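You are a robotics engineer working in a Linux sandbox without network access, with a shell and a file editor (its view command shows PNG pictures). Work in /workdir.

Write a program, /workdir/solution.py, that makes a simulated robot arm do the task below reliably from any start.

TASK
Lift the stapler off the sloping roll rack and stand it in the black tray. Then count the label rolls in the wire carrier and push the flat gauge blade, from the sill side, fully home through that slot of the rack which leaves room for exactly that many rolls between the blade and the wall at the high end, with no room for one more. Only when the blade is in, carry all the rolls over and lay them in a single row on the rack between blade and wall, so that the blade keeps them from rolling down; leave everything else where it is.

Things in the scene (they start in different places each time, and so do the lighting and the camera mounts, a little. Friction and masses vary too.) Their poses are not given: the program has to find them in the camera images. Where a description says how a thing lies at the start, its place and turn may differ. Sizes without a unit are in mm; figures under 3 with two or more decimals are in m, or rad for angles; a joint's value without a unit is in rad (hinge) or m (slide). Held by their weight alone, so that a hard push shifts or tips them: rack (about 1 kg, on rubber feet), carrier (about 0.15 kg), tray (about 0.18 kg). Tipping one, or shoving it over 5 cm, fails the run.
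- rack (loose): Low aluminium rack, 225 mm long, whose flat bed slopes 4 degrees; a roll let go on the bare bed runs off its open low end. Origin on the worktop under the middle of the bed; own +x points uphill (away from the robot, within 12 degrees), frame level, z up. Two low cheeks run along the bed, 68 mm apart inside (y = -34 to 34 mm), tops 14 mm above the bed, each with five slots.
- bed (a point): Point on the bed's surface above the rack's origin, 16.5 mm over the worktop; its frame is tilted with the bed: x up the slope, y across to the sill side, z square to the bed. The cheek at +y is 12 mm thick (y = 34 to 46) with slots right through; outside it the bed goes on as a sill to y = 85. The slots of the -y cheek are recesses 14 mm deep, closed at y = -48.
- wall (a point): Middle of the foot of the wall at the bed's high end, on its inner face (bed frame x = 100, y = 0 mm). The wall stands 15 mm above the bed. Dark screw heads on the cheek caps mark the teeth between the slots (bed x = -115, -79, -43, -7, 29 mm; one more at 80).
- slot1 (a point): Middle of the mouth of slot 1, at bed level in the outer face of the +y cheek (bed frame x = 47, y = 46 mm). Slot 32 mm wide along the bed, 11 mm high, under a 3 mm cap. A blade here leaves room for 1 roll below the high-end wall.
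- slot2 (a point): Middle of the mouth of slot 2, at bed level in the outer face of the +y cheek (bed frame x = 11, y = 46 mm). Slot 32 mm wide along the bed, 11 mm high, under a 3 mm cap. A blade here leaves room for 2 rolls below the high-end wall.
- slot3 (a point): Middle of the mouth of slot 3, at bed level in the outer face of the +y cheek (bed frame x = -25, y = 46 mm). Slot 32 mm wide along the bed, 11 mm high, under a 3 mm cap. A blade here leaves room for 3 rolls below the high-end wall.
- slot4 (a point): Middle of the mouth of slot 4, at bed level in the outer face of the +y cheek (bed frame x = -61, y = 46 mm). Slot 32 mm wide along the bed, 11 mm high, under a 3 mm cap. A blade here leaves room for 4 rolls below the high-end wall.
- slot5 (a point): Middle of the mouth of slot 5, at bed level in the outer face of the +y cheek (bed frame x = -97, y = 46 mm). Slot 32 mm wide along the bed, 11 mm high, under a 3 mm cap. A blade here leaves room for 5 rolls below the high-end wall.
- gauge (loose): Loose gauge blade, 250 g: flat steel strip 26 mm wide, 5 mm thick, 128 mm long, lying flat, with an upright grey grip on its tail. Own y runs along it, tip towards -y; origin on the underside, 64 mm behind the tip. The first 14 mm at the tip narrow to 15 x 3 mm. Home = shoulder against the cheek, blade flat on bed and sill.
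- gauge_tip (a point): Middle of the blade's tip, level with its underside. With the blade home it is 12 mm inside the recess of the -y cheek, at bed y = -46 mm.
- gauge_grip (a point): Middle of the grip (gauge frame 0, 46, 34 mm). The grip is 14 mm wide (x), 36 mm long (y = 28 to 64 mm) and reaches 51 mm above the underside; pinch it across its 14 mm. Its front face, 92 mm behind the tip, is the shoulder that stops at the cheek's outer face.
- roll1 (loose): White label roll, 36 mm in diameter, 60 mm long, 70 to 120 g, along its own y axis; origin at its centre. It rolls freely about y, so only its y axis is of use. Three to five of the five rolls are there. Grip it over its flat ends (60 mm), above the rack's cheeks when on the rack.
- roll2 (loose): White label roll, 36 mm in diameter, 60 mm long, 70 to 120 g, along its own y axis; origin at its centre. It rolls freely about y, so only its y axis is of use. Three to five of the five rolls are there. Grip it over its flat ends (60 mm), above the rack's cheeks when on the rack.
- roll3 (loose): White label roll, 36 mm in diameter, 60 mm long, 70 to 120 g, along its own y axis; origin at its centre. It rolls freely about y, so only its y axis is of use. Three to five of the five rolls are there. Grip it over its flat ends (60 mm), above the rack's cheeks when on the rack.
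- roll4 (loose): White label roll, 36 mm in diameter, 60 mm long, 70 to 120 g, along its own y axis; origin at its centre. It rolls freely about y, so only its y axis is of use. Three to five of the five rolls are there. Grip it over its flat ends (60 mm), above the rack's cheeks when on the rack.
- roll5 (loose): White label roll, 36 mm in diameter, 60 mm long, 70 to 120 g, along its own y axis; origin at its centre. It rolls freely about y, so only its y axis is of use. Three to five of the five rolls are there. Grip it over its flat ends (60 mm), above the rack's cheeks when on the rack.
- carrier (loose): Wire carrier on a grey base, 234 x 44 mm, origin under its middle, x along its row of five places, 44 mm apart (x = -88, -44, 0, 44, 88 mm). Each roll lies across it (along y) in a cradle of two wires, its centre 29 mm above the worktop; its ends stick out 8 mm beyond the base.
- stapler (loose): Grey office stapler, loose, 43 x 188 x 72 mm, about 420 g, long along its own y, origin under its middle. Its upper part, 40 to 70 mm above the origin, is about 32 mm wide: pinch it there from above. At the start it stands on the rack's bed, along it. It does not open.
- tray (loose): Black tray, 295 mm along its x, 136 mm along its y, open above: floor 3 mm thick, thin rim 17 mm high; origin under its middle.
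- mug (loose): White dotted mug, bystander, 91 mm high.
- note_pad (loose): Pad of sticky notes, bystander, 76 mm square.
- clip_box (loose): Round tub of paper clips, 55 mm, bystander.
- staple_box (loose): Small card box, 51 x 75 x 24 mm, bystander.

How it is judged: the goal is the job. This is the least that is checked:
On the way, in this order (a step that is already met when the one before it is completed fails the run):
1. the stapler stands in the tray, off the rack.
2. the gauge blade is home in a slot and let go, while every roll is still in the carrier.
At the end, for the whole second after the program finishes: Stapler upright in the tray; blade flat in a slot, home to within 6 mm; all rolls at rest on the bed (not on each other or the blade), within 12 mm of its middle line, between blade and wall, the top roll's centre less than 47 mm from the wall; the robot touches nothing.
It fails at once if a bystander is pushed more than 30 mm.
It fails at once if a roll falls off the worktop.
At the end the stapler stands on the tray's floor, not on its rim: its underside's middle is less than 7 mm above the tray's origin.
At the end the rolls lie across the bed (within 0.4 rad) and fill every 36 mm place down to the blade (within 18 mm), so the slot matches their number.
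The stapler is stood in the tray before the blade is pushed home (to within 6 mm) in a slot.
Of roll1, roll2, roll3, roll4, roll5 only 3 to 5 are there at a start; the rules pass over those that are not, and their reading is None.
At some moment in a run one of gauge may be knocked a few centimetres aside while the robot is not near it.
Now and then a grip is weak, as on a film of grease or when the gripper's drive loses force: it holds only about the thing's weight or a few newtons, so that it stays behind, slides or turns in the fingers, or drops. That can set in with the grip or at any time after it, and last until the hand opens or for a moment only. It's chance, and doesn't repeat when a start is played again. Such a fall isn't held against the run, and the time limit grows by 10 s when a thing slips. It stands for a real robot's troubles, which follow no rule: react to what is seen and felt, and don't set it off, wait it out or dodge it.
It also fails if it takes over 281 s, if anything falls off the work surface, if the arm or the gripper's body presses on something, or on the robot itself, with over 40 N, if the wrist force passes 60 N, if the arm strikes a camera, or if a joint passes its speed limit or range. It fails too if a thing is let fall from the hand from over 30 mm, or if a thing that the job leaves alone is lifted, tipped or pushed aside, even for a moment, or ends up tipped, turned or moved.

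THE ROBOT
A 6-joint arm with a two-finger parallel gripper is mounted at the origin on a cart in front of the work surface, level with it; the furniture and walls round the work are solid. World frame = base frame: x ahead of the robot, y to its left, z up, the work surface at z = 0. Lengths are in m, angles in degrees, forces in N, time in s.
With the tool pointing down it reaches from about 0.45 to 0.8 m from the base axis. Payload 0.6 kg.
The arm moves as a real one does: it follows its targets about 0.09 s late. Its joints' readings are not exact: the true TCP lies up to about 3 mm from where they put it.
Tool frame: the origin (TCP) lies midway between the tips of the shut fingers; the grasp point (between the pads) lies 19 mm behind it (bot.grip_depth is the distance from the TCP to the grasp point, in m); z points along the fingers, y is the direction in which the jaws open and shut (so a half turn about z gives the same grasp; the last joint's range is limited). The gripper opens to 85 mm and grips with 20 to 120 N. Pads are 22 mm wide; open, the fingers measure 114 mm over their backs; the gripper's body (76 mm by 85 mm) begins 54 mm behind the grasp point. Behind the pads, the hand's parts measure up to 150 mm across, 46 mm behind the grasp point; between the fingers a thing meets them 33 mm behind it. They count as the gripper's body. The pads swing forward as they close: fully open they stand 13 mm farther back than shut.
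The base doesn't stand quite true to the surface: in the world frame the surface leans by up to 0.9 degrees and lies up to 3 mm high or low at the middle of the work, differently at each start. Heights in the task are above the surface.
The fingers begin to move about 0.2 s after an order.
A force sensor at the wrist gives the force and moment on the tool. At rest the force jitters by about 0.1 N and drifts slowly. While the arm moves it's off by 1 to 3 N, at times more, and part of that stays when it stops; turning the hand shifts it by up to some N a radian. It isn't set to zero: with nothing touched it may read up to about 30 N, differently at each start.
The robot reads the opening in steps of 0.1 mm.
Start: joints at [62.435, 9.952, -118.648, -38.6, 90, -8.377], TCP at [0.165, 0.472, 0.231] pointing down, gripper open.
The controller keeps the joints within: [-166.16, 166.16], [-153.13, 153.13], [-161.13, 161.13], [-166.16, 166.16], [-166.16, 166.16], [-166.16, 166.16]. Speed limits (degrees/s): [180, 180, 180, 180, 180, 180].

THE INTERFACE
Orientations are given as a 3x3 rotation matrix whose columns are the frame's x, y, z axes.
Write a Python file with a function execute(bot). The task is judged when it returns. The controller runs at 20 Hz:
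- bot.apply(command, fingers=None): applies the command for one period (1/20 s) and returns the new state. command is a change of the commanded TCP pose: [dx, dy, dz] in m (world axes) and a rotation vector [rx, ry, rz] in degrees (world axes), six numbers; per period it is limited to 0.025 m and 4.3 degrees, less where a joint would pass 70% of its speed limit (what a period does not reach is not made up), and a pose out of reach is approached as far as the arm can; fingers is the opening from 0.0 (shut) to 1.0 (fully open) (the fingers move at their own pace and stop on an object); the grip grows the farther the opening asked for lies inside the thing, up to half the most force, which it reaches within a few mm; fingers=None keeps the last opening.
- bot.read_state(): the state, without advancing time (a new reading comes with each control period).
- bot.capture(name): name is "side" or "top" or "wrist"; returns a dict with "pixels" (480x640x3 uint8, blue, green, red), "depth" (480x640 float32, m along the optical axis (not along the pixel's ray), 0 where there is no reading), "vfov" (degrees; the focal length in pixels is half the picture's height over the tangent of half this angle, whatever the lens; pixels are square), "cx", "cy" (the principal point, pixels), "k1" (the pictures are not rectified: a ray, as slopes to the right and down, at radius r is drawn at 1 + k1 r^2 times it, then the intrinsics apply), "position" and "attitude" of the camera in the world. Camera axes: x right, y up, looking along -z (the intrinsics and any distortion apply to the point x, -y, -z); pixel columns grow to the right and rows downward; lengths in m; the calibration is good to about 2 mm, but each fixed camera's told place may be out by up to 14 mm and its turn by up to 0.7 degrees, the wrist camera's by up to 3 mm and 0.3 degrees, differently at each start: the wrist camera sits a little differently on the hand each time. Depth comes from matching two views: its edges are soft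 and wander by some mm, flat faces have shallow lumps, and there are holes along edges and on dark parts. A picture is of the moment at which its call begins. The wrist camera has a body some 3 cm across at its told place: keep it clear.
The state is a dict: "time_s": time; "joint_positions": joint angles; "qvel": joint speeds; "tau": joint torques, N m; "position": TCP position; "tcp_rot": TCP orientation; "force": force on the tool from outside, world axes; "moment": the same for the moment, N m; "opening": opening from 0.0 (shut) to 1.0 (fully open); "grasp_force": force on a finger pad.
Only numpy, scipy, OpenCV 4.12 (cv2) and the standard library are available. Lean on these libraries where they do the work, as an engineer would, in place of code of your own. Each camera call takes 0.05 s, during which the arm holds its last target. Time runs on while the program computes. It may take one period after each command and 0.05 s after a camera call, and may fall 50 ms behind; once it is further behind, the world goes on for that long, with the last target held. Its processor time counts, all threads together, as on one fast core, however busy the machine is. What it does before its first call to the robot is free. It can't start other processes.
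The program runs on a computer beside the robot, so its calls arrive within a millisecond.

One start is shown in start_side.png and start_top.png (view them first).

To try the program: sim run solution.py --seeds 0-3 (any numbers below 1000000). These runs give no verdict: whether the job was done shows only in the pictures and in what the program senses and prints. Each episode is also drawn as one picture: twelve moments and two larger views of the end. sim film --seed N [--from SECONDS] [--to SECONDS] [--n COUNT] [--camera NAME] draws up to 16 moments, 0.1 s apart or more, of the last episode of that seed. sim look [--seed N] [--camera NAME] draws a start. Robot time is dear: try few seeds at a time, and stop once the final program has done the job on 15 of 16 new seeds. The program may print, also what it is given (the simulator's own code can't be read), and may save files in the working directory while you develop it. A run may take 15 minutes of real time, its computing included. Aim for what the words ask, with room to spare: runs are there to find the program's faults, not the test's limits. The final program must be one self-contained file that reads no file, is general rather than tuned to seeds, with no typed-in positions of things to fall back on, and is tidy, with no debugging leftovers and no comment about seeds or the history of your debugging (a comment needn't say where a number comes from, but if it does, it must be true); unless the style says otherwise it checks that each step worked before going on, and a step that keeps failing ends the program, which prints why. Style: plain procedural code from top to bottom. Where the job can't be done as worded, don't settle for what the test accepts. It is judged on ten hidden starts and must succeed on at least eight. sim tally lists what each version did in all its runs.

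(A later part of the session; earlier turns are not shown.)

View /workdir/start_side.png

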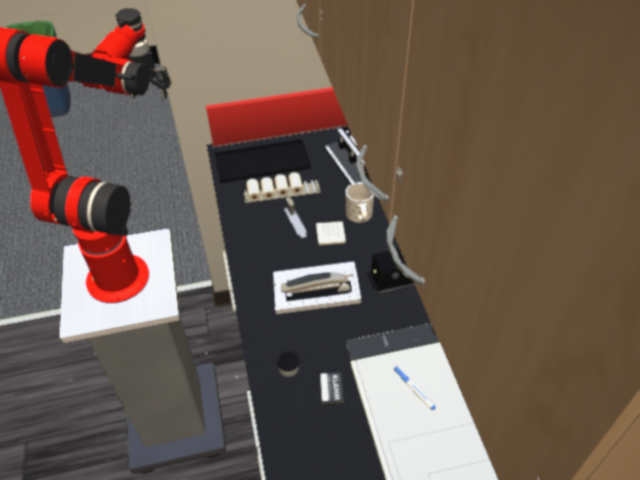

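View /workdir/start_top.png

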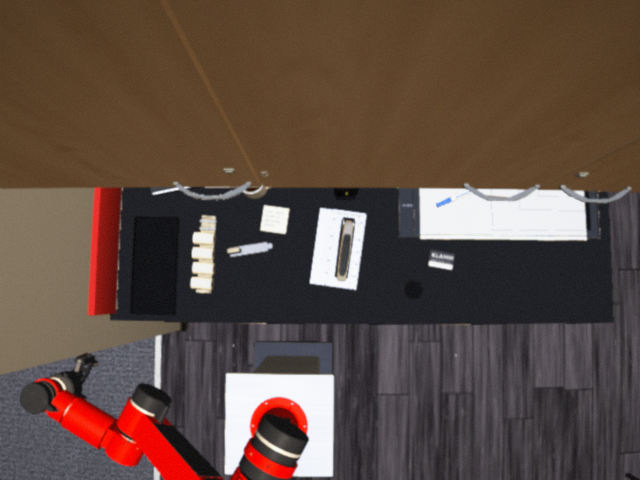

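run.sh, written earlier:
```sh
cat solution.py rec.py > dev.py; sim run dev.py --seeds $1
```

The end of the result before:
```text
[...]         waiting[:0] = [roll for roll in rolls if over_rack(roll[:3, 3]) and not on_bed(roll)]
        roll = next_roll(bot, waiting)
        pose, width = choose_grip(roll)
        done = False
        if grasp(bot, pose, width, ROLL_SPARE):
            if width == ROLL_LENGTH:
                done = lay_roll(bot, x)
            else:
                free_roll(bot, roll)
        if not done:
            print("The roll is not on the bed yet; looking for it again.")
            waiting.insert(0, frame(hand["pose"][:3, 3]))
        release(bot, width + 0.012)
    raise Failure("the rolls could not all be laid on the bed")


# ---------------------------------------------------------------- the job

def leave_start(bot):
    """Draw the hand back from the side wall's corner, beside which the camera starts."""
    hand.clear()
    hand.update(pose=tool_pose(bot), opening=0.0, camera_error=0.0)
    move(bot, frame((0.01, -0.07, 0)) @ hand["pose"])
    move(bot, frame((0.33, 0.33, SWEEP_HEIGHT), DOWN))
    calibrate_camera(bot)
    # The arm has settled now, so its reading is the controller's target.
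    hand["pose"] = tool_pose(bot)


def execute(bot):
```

```bash
cd /workdir; python3 - <<'E'
from ed import *
rep('''        scene["bed"] = first_found(find_bed, views[::-1], "rack")
        stapler = first_found(find_stapler, views[::-1], "stapler")
''','''        stapler = first_found(find_stapler, views[::-1], "stapler")
        closer = (look(bot, stapler[:3, 3], yaw, 0.18, 0.04) for yaw in (0, -90))
        scene["bed"] = first_found(find_bed, itertools.chain(views[::-1], closer), "rack")
''')
rep('"""\nimport cv2','"""\nimport itertools\n\nimport cv2')
rep('''def over_rack(point):
''','''def over_rack(point):
    if "bed" not in scene:
        return False
''')
rep('''        scene["heights"] = np.zeros(MAP_SHAPE)
''','''        scene.clear()
        scene["heights"] = np.zeros(MAP_SHAPE)
''')
rep('''            tip = (gauge @ (GRIP_TO_TIP, 0, 0, 1))[:3]
            _, tip_y, tip_z = local(scene["bed"], tip)
            in_slot = over_rack(tip) and tip_y < CHEEK_Y and tip_z < 0.008
''','''            _, tip_y, tip_z = local(scene["bed"], gauge_tip(gauge))
            in_slot = over_rack(gauge_tip(gauge)) and tip_y < CHEEK_Y and abs(tip_z) < 0.007
''')
rep('''def gauge_home(''','''def gauge_tip(gauge):
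    return (gauge @ (GRIP_TO_TIP, 0, 0, 1))[:3]


def gauge_home(''')
rep('''        return False
    if not (lift(bot, entry @ GAUGE_GRIP''','''        return False
    _, tip_y, tip_z = local(scene["bed"], gauge_tip(gauge))
    if over_rack(gauge_tip(gauge)) and tip_z < -0.004:      # knocked against or under the sill
        feel(bot, hand["pose"] @ frame((tip_y - SILL_Y - 0.010, 0, -0.001)), 0.02, 8)
    if not (lift(bot, entry @ GAUGE_GRIP''')
rep("CHEEK_Y = 0.046\n","CHEEK_Y = 0.046\nSILL_Y = 0.085\n")
rep("-0.055 < y < 0.088","-0.055 < y < SILL_Y + 0.003")
rep('''def grasp(bot, pose, width, spare):
    """Come down on a thing of the given width and pinch it. Returns whether it is held."""''','''def grasp(bot, pose, width, spare):
    """Come down on a thing of the given width, open by `spare` more, and pinch it.
    Returns whether it is held."""''')
rep('''    """Lift the load just high enough for its way to goal."""''','''    """Take the load off the height map and lift it just high enough for its way to goal."""''')
save()
E
cat > ends.py <<'E'
import cv2,numpy as np,glob,sys,os
ims=[]
for s in sys.argv[1:]:
    f=max(glob.glob('pics/film_*_%s.png'%s),key=os.path.getmtime); ims.append(cv2.imread(f)[675:])
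cv2.imwrite('a.png',np.vstack(ims))
E
sim run solution.py --seeds 100-103; python3 ends.py 100 101 102 103
```

View /workdir/a.png

```text
seed 100: ran (127.17 s, 5.62 s of it while the program computed)
  peaks (forces smoothed over 0.04 s; joint_speed as a share of its limit): {'wrist_N': 6.04, 'joint_speed': 0.41}
  printed:
    The stapler stands in the tray.
    The blade is home in slot 5.
    All rolls lie between blade and wall.
seed 101: ran (96.75 s, 3.05 s of it while the program computed)
  peaks (forces smoothed over 0.04 s; joint_speed as a share of its limit): {'wrist_N': 5.91, 'joint_speed': 0.41}
  printed:
    The stapler stands in the tray.
    The blade is home in slot 3.
    All rolls lie between blade and wall.
seed 102: ran (143.32 s, 5.67 s of it while the program computed)
  peaks (forces smoothed over 0.04 s; joint_speed as a share of its limit): {'wrist_N': 6.57, 'joint_speed': 0.41}
  printed:
    The stapler stands in the tray.
    The blade is home in slot 5.
    The blade does not look home; checking it.
    All rolls lie between blade and wall.
seed 103: ran (144.96 s, 5.61 s of it while the program computed)
  peaks (forces smoothed over 0.04 s; joint_speed as a share of its limit): {'wrist_N': 6.13, 'joint_speed': 0.41}
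  printed:
    The stapler stands in the tray.
    The blade is home in slot 5.
    The blade does not look home; checking it.
    All rolls lie between blade and wall.
seed 100 drawn, picture: /workdir/pics/film_41_100.png
seed 101 drawn, picture: /workdir/pics/film_41_101.png
seed 102 drawn, picture: /workdir/pics/film_41_102.png
seed 103 drawn, picture: /workdir/pics/film_41_103.png
4 run
```

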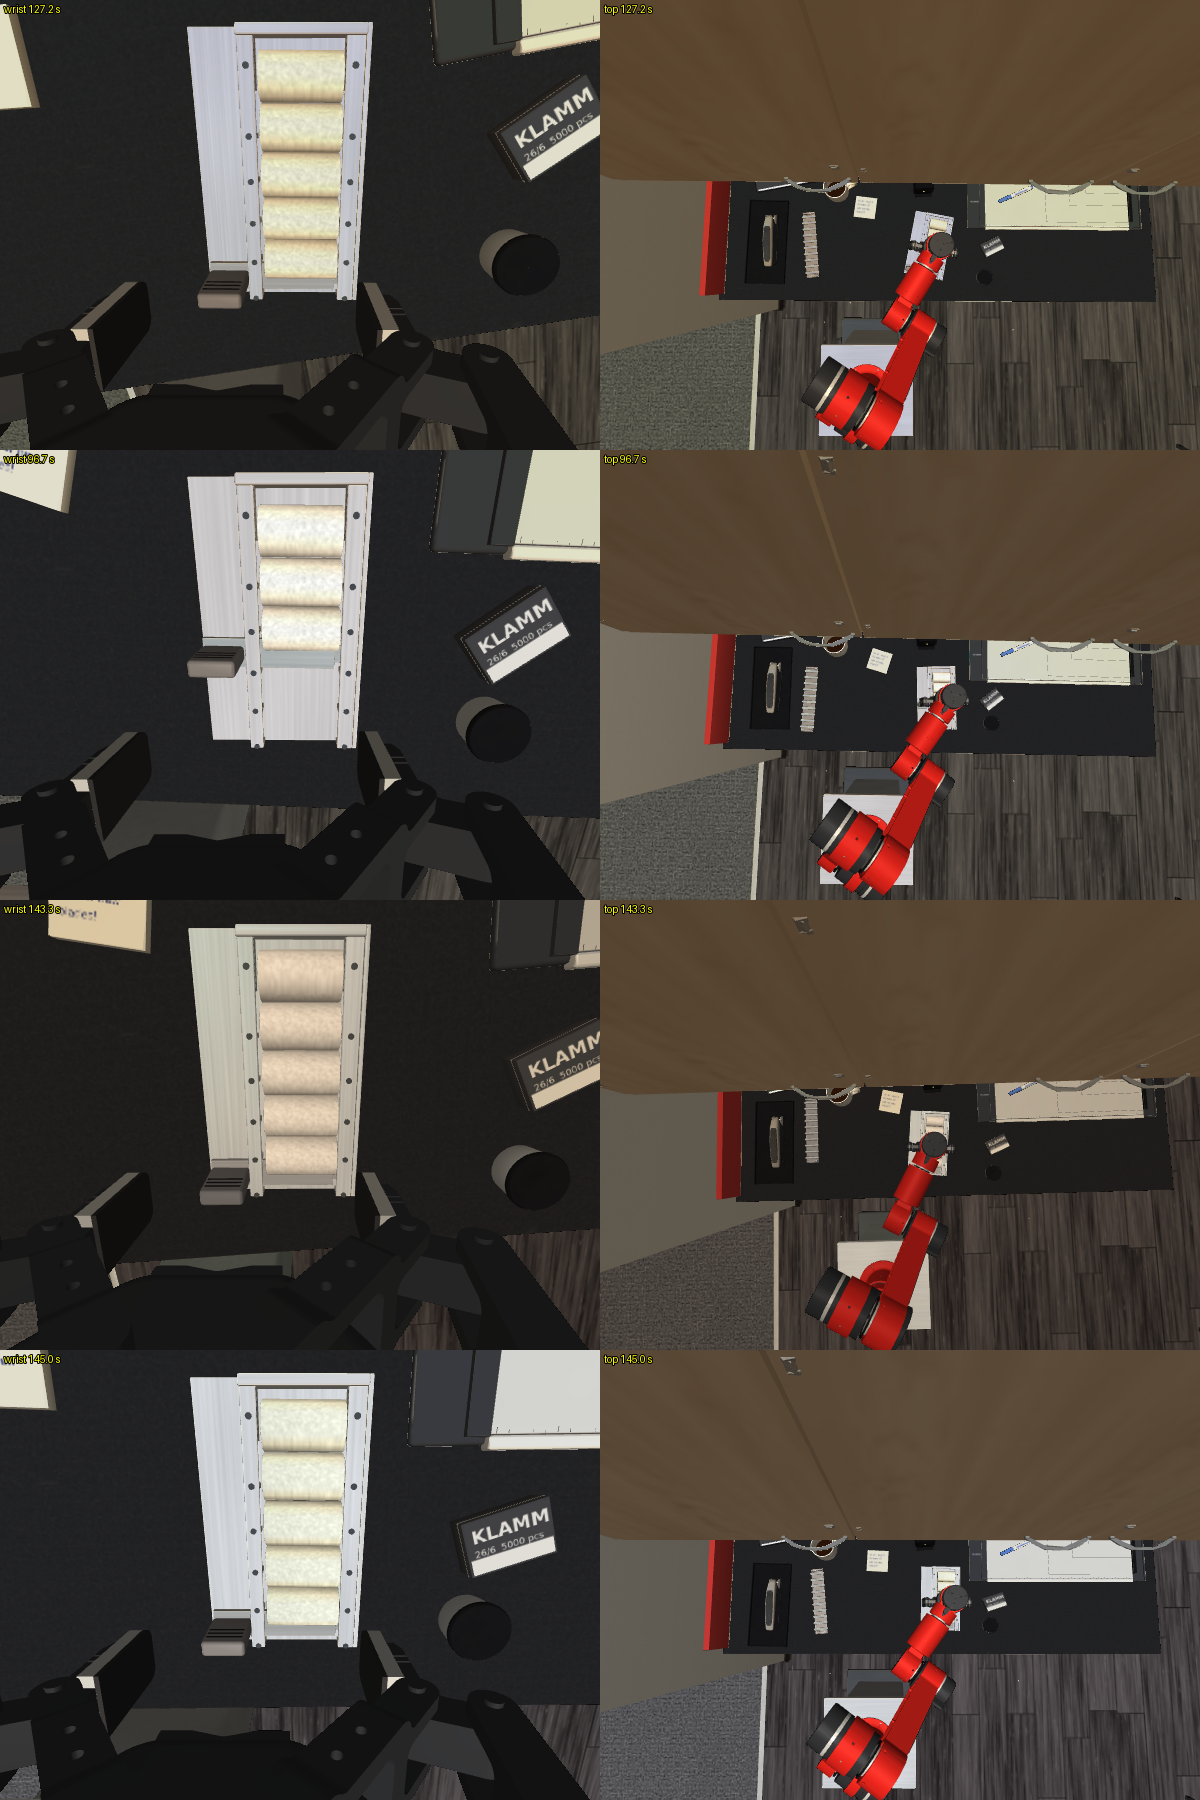

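```bash
cd /workdir; sim film --seed 103 --from 46 --to 91 --n 16 --camera wrist | tee /tmp/o; cp $(awk '{print $2}' /tmp/o) b.png; sim run solution.py --seeds 104-107; python3 ends.py 104 105 106 107
```

View /workdir/b.png

View /workdir/a.png

```text
picture: /workdir/pics/part_2_103.png
seed 104: ran (107.62 s, 3.42 s of it while the program computed)
  peaks (forces smoothed over 0.04 s; joint_speed as a share of its limit): {'wrist_N': 5.51, 'joint_speed': 0.41}
  printed:
    The stapler stands in the tray.
    The blade is home in slot 3.
    The blade does not look home; checking it.
    All rolls lie between blade and wall.
seed 105: ran (138.85 s, 5.55 s of it while the program computed)
  peaks (forces smoothed over 0.04 s; joint_speed as a share of its limit): {'wrist_N': 5.64, 'joint_speed': 0.41}
  printed:
    The stapler stands in the tray.
    The blade is home in slot 5.
    The blade does not look home; checking it.
    All rolls lie between blade and wall.
seed 106: ran (92.91 s, 3.31 s of it while the program computed)
  peaks (forces smoothed over 0.04 s; joint_speed as a share of its limit): {'wrist_N': 6.69, 'joint_speed': 0.41}
  printed:
    The stapler stands in the tray.
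    The blade is home in slot 3.
    All rolls lie between blade and wall.
seed 107: ran (92.41 s, 3.46 s of it while the program computed)
  peaks (forces smoothed over 0.04 s; joint_speed as a share of its limit): {'wrist_N': 5.82, 'joint_speed': 0.41}
  printed:
    The stapler stands in the tray.
    The blade is home in slot 3.
    All rolls lie between blade and wall.
seed 104 drawn, picture: /workdir/pics/film_45_104.png
seed 105 drawn, picture: /workdir/pics/film_45_105.png
seed 106 drawn, picture: /workdir/pics/film_45_106.png
seed 107 drawn, picture: /workdir/pics/film_45_107.png
4 run
```

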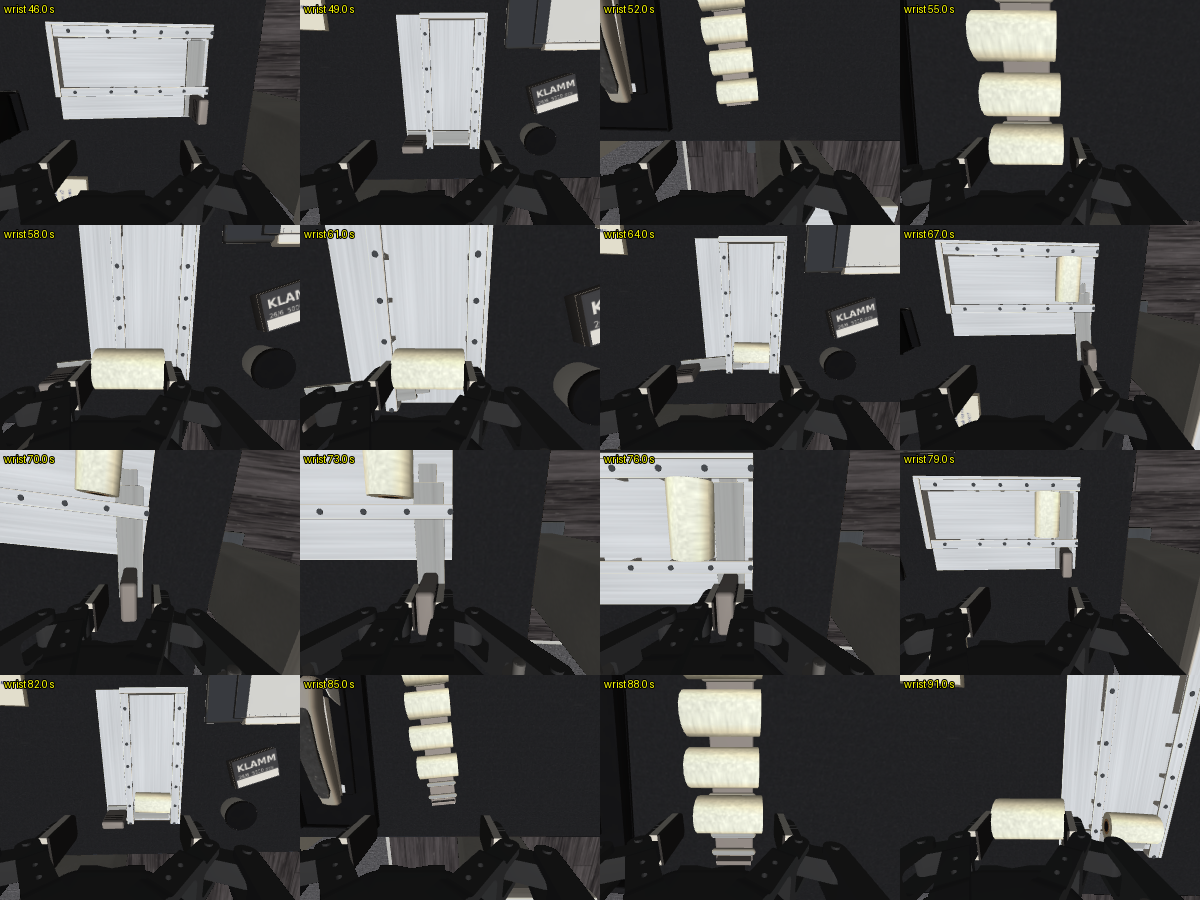

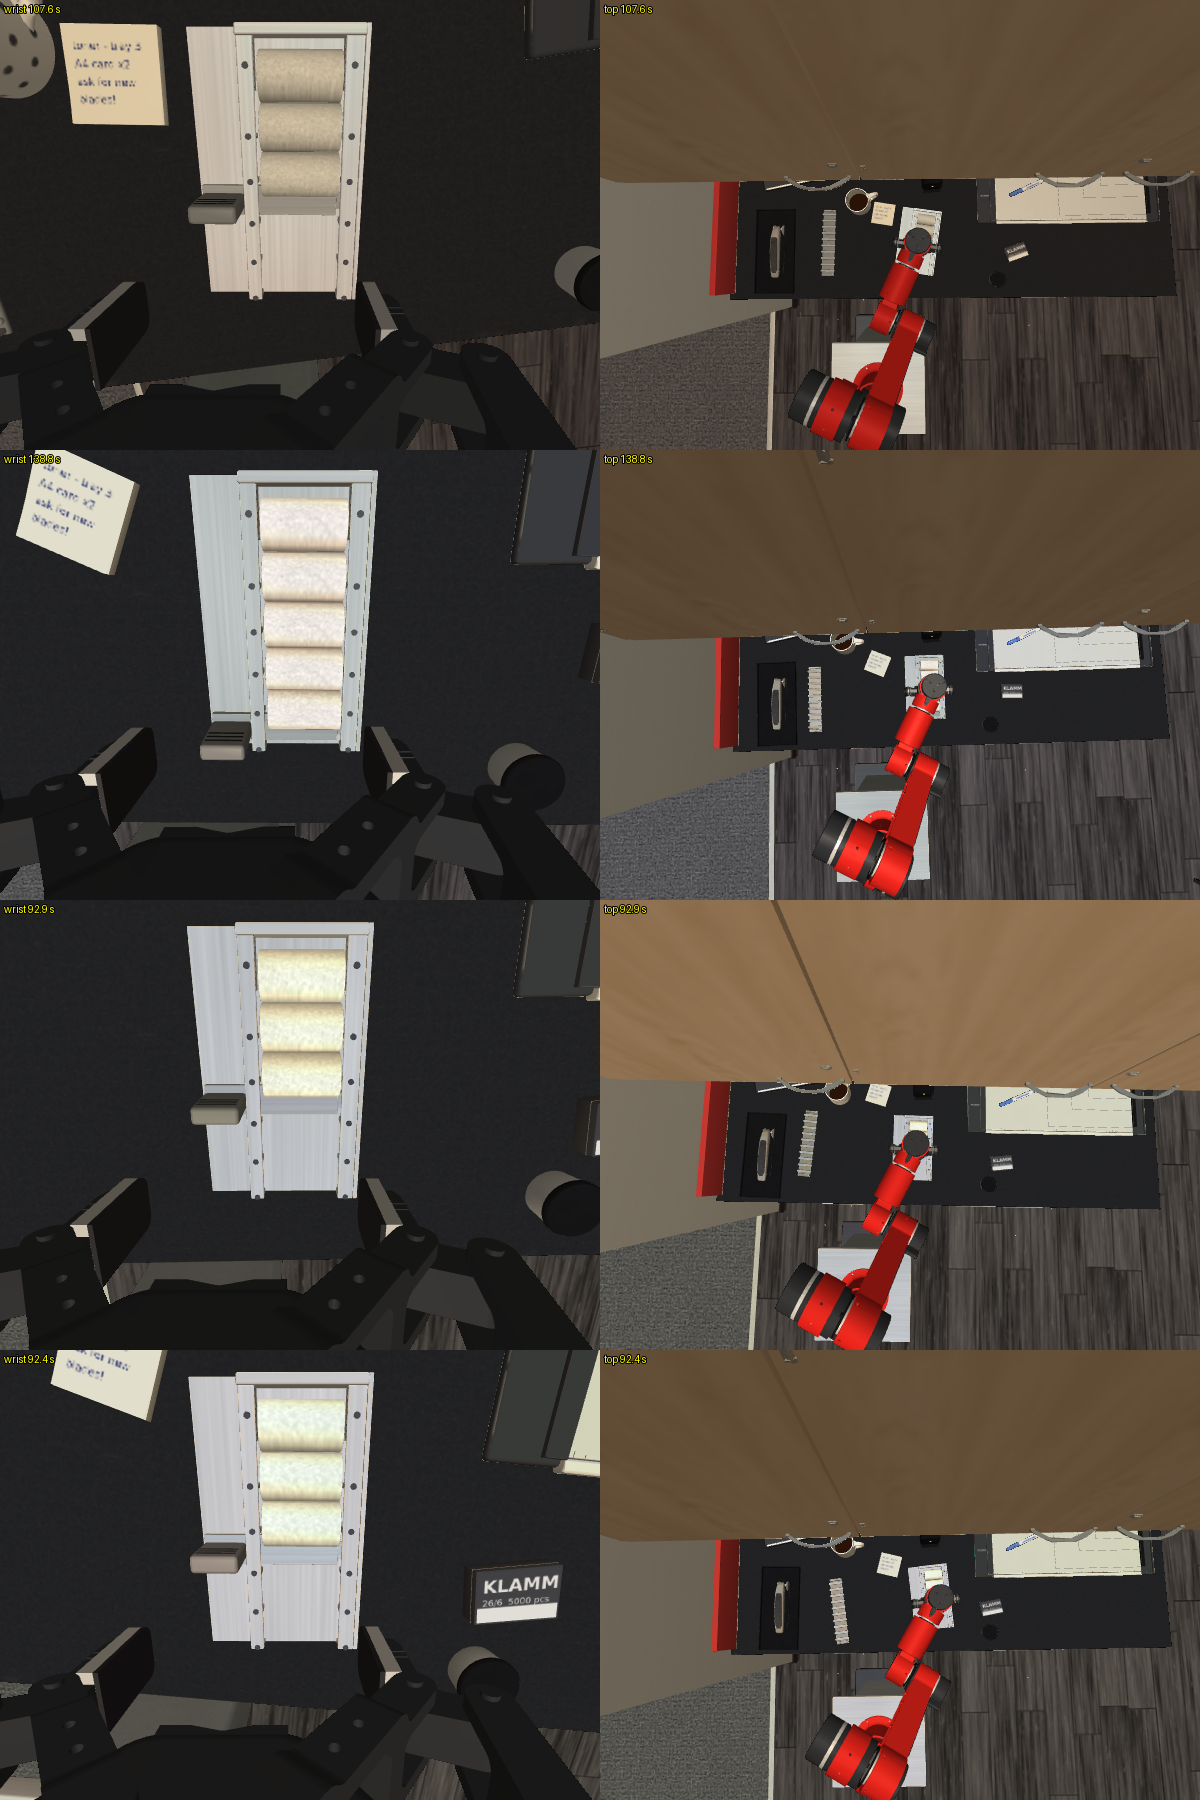

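```bash
cd /workdir; python3 - <<'E'
from ed import *
block('def lay_roll(','def on_bed','''def blade_still_home(bot, count):
    """Whether the gauge's grip, seen past the held roll, still stands at the cheek."""
    hold(bot, 0.15)
    points = photograph(bot)[1].reshape(-1, 3)
    x, y, z = local(np.linalg.inv(tool_pose(bot)) @ scene["bed"], points).T
    grip = ((np.abs(x - slot_x(count)) < 0.012) & (np.abs(y - 0.09) < 0.05)
            & (np.abs(z - GRIP_HEIGHT) < 0.003))
    return grip.sum() > 100 and np.median(y[grip]) < HOME_Y + 0.005


def lay_roll(bot, x, count, bed_empty):
    """Lay a roll that is held by its ends on the bed at bed x. Returns whether it got there."""
    origin = hand["pose"]
    place = scene["bed"] @ frame((x, 0, ROLL_RADIUS), DOWN)
    # The blade may have been knocked outwards while the hand was away. So every roll keeps above
    # the grip's line, and the first one stops on the way until the blade is seen to be in.
    line = covered_cells(slot_pose(count, 0, 0), (-0.085, 0.018, 0.010))
    scene["heights"][line] = slot_pose(count, 0, GRIP_HEIGHT)[2, 3]
    stop = scene["bed"] @ frame((slot_x(count) - 0.025, 0.16, GRIP_HEIGHT + 0.035), DOWN)
    going = lift(bot, stop if bed_empty else place, ROLL_OUTLINE, (-0.024, 0.024, 0.038),
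                 ROLL_RADIUS)
    if going and bed_empty:
        going = carry_over(bot, stop)
        if going and not blade_still_home(bot, count):
            print("The blade is not in; taking the roll back.")
            if carry_over(bot, origin):
                carry_to(bot, raised(origin, 0.018), 0.1)
            going = False
    if going and carry_over(bot, place):
        goal = place @ frame(-held_roll(bot))
        if carry_to(bot, goal @ frame((0, 0, -0.028)), 0.12):
            feel(bot, goal @ frame((0, 0, -0.003)), 0.03, 3)
            feel(bot, goal @ frame((0, 0, 0.002)), 0.007, 1.5)
            return holding(bot)
    set_down(bot)
    return False


''')
rep("done = lay_roll(bot, x)","done = lay_roll(bot, x, count, in_row == 0)")
rep("the first one stops on the way until the blade is seen to be in.","the first one goes on only if the blade is seen to be in.")
save()
s=open('rec.py').read().replace(' choose_grip',' blade_still_home'); open('rec.py','w').write(s)
E
bash run.sh 102-105; grep -H -A7 blade_still data/r_*.txt | cut -c8-190
```

```text
seed 102: ran (160.28 s, 6.03 s of it while the program computed)
  peaks (forces smoothed over 0.04 s; joint_speed as a share of its limit): {'wrist_N': 9.25, 'joint_speed': 0.41}
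  printed:
    The stapler stands in the tray.
    The blade is home in slot 5.
    The blade is not in; taking the roll back.
    The roll is not on the bed yet; looking for it again.
    The blade does not look home; checking it.
    All rolls lie between blade and wall.
    tag 25742375 camera err -0.00011034756413956727
seed 103: ran (162.57 s, 5.92 s of it while the program computed)
  peaks (forces smoothed over 0.04 s; joint_speed as a share of its limit): {'wrist_N': 12.16, 'joint_speed': 0.41}
  printed:
    The stapler stands in the tray.
    The blade is home in slot 5.
    The blade is not in; taking the roll back.
    The roll is not on the bed yet; looking for it again.
    The blade does not look home; checking it.
    All rolls lie between blade and wall.
    tag 25742988 camera err 0.0017544897714374596
seed 104: ran (123.49 s, 4.04 s of it while the program computed)
  peaks (forces smoothed over 0.04 s; joint_speed as a share of its limit): {'wrist_N': 11.09, 'joint_speed': 0.41}
  printed:
    The stapler stands in the tray.
    The blade is home in slot 3.
    The blade is not in; taking the roll back.
    The roll is not on the bed yet; looking for it again.
    The blade does not look home; checking it.
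    All rolls lie between blade and wall.
    tag 25691605 camera err -0.0004028651029162232
seed 105: ran (164.92 s, 6.42 s of it while the program computed)
  peaks (forces smoothed over 0.04 s; joint_speed as a share of its limit): {'wrist_N': 10.11, 'joint_speed': 0.41}
  printed:
    The stapler stands in the tray.
    The blade did not go home; looking for it again.
    The blade is home in slot 5.
    The blade is not in; taking the roll back.
    The roll is not on the bed yet; looking for it again.
    The blade does not look home; checking it.
    All rolls lie between blade and wall.
    tag 25756496 camera err 0.002917169803976893
seed 102 drawn, picture: /workdir/pics/film_49_102.png
seed 103 drawn, picture: /workdir/pics/film_49_103.png
seed 104 drawn, picture: /workdir/pics/film_49_104.png
seed 105 drawn, picture: /workdir/pics/film_49_105.png
4 run
25691605.txt:54.52-54.72 #19 blade_still_home( 3) -> False
25691605.txt-54.72-55.67 #19 carry_over( <[453.3 172.   30.7] y-1.0 p-0.3>) -> True
25691605.txt-56.52-57.87 #19 feel( <[453.3 172.    8. ] y-1.0 p-0.3> 0.0200 2.5000) -> True left[  0.5  -0.2 -23.7]
25691605.txt-57.87-58.47 #19 feel( <[453.9 172.    8. ] y-1.0 p-0.3> 0.0100 2.5000) -> True left[  0.5  -0.3 -23.6]
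25691605.txt-56.52-58.47 #19 set_down() -> None
25691605.txt-62.12-62.12 #20 find_bed() -> <[ 499.9 -161.6   18.7] y-8.3 p3.7>
25691605.txt-62.12-62.17 #20 find_gauge() -> <[483.4 -90.5  16.9] y-98.4 p-0.1> bed<[-26.7  68.   -0.1] y-90.1 p0.0>
25691605.txt-64.62-64.62 #21 find_bed() -> <[ 500.8 -160.4   18.7] y-8.3 p3.5>

25691605.txt:84.68-84.88 #26 blade_still_home( 3) -> True
25691605.txt-84.88-85.83 #26 carry_over( <[ 504.7 -162.2   37.1] y-8.3 p3.7>) -> True
25691605.txt-85.83-86.08 #27 held_roll() -> [-0.5  0.  -1.4]
25691605.txt-86.58-87.88 #27 feel( <[ 505.2 -162.3   38.7] y-8.3 p3.7> 0.0300 3) -> False left[0. 0. 0.]
25691605.txt-87.88-88.93 #27 feel( <[ 505.5 -162.3   33.7] y-8.3 p3.7> 0.0070 1.5000) -> True left[ 0.1  0.  -1.5]
25691605.txt-91.43-91.43 #28 find_bed() -> <[ 500.  -161.5   18.7] y-8.3 p3.8>
25691605.txt-91.43-91.43 #28 find_gauge() -> <[485.3 -94.5  17. ] y-98.5 p0.0> bed<[-24.3  64.2  -0. ] y-90.2 p0.0>
25691605.txt-91.43-91.61 #28 find_rolls() -> [<[ 498.7 -162.7   36.8] y-8.4 p-0.4>] bed[[ 0.1 -1.4 18.2]]

25742375.txt:56.88-57.08 #19 blade_still_home( 5) -> False
25742375.txt-57.08-58.52 #19 carry_over( <[462.5 238.2  25.8] y1.5 p0.2>) -> True
25742375.txt-59.27-60.62 #19 feel( <[462.5 238.2   8. ] y1.5 p0.2> 0.0200 2.5000) -> True left[  0.5  -0.2 -18.7]
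25742375.txt-60.62-61.23 #19 feel( <[463.  238.3   8. ] y1.5 p0.2> 0.0100 2.5000) -> True left[  0.8  -0.3 -18.7]
25742375.txt-59.27-61.23 #19 set_down() -> None
25742375.txt-65.42-65.42 #20 find_bed() -> <[ 494.7 -192.2   12.9] y-4.4 p4.1>
25742375.txt-65.42-65.42 #20 find_gauge() -> <[ 406.7 -116.2    6.3] y-90.9 p0.1> bed<[-93.8  69.1  -0.1] y-86.5 p0.0>
25742375.txt-67.88-67.88 #21 find_bed() -> <[ 493.  -193.3   13. ] y-4.4 p3.9>

25742375.txt:89.98-90.18 #26 blade_still_home( 5) -> True
25742375.txt-90.18-91.13 #26 carry_over( <[ 427.4 -187.2   26.3] y-4.3 p4.0>) -> True
25742375.txt-91.13-91.38 #27 held_roll() -> [-0.7  0.  -1.7]
25742375.txt-91.93-93.23 #27 feel( <[ 428.  -187.2   27.6] y-4.3 p4.0> 0.0300 3) -> False left[0. 0. 0.]
25742375.txt-93.23-94.28 #27 feel( <[ 428.3 -187.3   22.6] y-4.3 p4.0> 0.0070 1.5000) -> True left[ 0.2  0.  -1.5]
25742375.txt-96.83-96.83 #28 find_bed() -> <[ 494.7 -192.2   12.8] y-4.3 p3.9>
25742375.txt-96.83-96.83 #28 find_gauge() -> <[ 403.5 -120.2    6.1] y-94.4 p-0.2> bed<[-96.6  64.9  -0.3] y-90.1 p-0.0>
25742375.txt-96.83-96.97 #28 find_rolls() -> [<[ 422.4 -187.6   26.2] y-4.3 p-0.1>] bed[[-71.3  -0.8  18.3]]

25742988.txt:57.22-57.42 #19 blade_still_home( 5) -> False
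25742988.txt-57.42-58.87 #19 carry_over( <[399.8 169.7  24.6] y6.0 p0.4>) -> True
25742988.txt-59.67-61.02 #19 feel( <[399.8 169.7   8. ] y6.0 p0.4> 0.0200 2.5000) -> True left[  0.5   0.1 -17.5]
25742988.txt-61.02-61.57 #19 feel( <[400.2 169.8   8. ] y6.0 p0.4> 0.0100 2.5000) -> True left[  0.7   0.  -17.6]
25742988.txt-59.67-61.57 #19 set_down() -> None
25742988.txt-65.87-65.87 #20 find_bed() -> <[ 499.8 -266.6   15.5] y-0.6 p4.2>
25742988.txt-65.87-65.87 #20 find_gauge() -> None
25742988.txt-68.32-68.32 #21 find_bed() -> <[ 501.  -265.7   15.4] y-0.7 p4.4>

25742988.txt:93.29-93.49 #26 blade_still_home( 5) -> True
25742988.txt-93.49-94.44 #26 carry_over( <[ 432.3 -265.8   28.6] y-0.6 p4.2>) -> True
25742988.txt-94.44-94.69 #27 held_roll() -> [-0.4  0.  -1.1]
25742988.txt-95.19-96.49 #27 feel( <[ 432.5 -265.8   30.5] y-0.6 p4.2> 0.0300 3) -> False left[0. 0. 0.]
25742988.txt-96.49-97.59 #27 feel( <[ 432.9 -265.9   25.5] y-0.6 p4.2> 0.0070 1.5000) -> True left[ 0.1  0.1 -1.2]
25742988.txt-100.14-100.14 #28 find_bed() -> <[ 499.9 -266.6   15.5] y-0.6 p4.3>
25742988.txt-100.14-100.14 #28 find_gauge() -> <[ 404.  -201.8    7.9] y-90.6 p0.2> bed<[-96.9  63.8  -0.1] y-89.9 p0.0>
25742988.txt-100.14-100.28 #28 find_rolls() -> [<[ 427.6 -266.1   28.4] y-0.8 p0.2>] bed[[-71.1  -0.3  18.3]]

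25756496.txt:65.08-65.28 #21 blade_still_home( 5) -> False
25756496.txt-65.28-66.63 #21 carry_over( <[392.5 225.6  31.2] y0.6 p-0.3>) -> True
25756496.txt-67.43-68.78 #21 feel( <[392.5 225.6   8. ] y0.6 p-0.3> 0.0200 2.5000) -> True left[  0.3   0.  -24.1]
25756496.txt-68.78-69.33 #21 feel( <[392.9 225.7   8. ] y0.6 p-0.3> 0.0100 2.5000) -> True left[  0.4  -0.  -24.1]
25756496.txt-67.43-69.33 #21 set_down() -> None
25756496.txt-73.43-73.43 #22 find_bed() -> <[ 515.1 -183.2   21.5] y0.6 p3.7>
25756496.txt-73.43-73.43 #22 find_gauge() -> <[ 415.8 -113.7   14.9] y-95.2 p-0.0> bed<[-98.8  70.6   0.2] y-95.8 p0.0>
25756496.txt-75.88-75.88 #23 find_bed() -> <[ 514.7 -184.4   21.6] y0.7 p3.8>

25756496.txt:97.56-97.76 #28 blade_still_home( 5) -> True
25756496.txt-97.76-98.71 #28 carry_over( <[ 448.4 -183.8   35.2] y0.7 p3.7>) -> True
25756496.txt-98.71-98.96 #29 held_roll() -> [-0.6  0.  -1.5]
25756496.txt-99.46-100.76 #29 feel( <[ 448.9 -183.8   36.7] y0.7 p3.7> 0.0300 3) -> False left[0. 0. 0.]
25756496.txt-100.76-101.76 #29 feel( <[ 449.3 -183.8   31.8] y0.7 p3.7> 0.0070 1.5000) -> True left[ 0.2  0.1 -1.9]
25756496.txt-104.26-104.26 #30 find_bed() -> <[ 515.1 -183.1   21.5] y0.6 p3.7>
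25756496.txt-104.26-104.26 #30 find_gauge() -> <[ 418.3 -120.6   15. ] y-92.4 p0.1> bed<[-96.4  63.6   0.1] y-93.0 p0.0>
25756496.txt-104.26-104.39 #30 find_rolls() -> [<[ 442.1 -184.8   35.1] y0.5 p-0.4>] bed[[-72.   -1.   18.3]]
```

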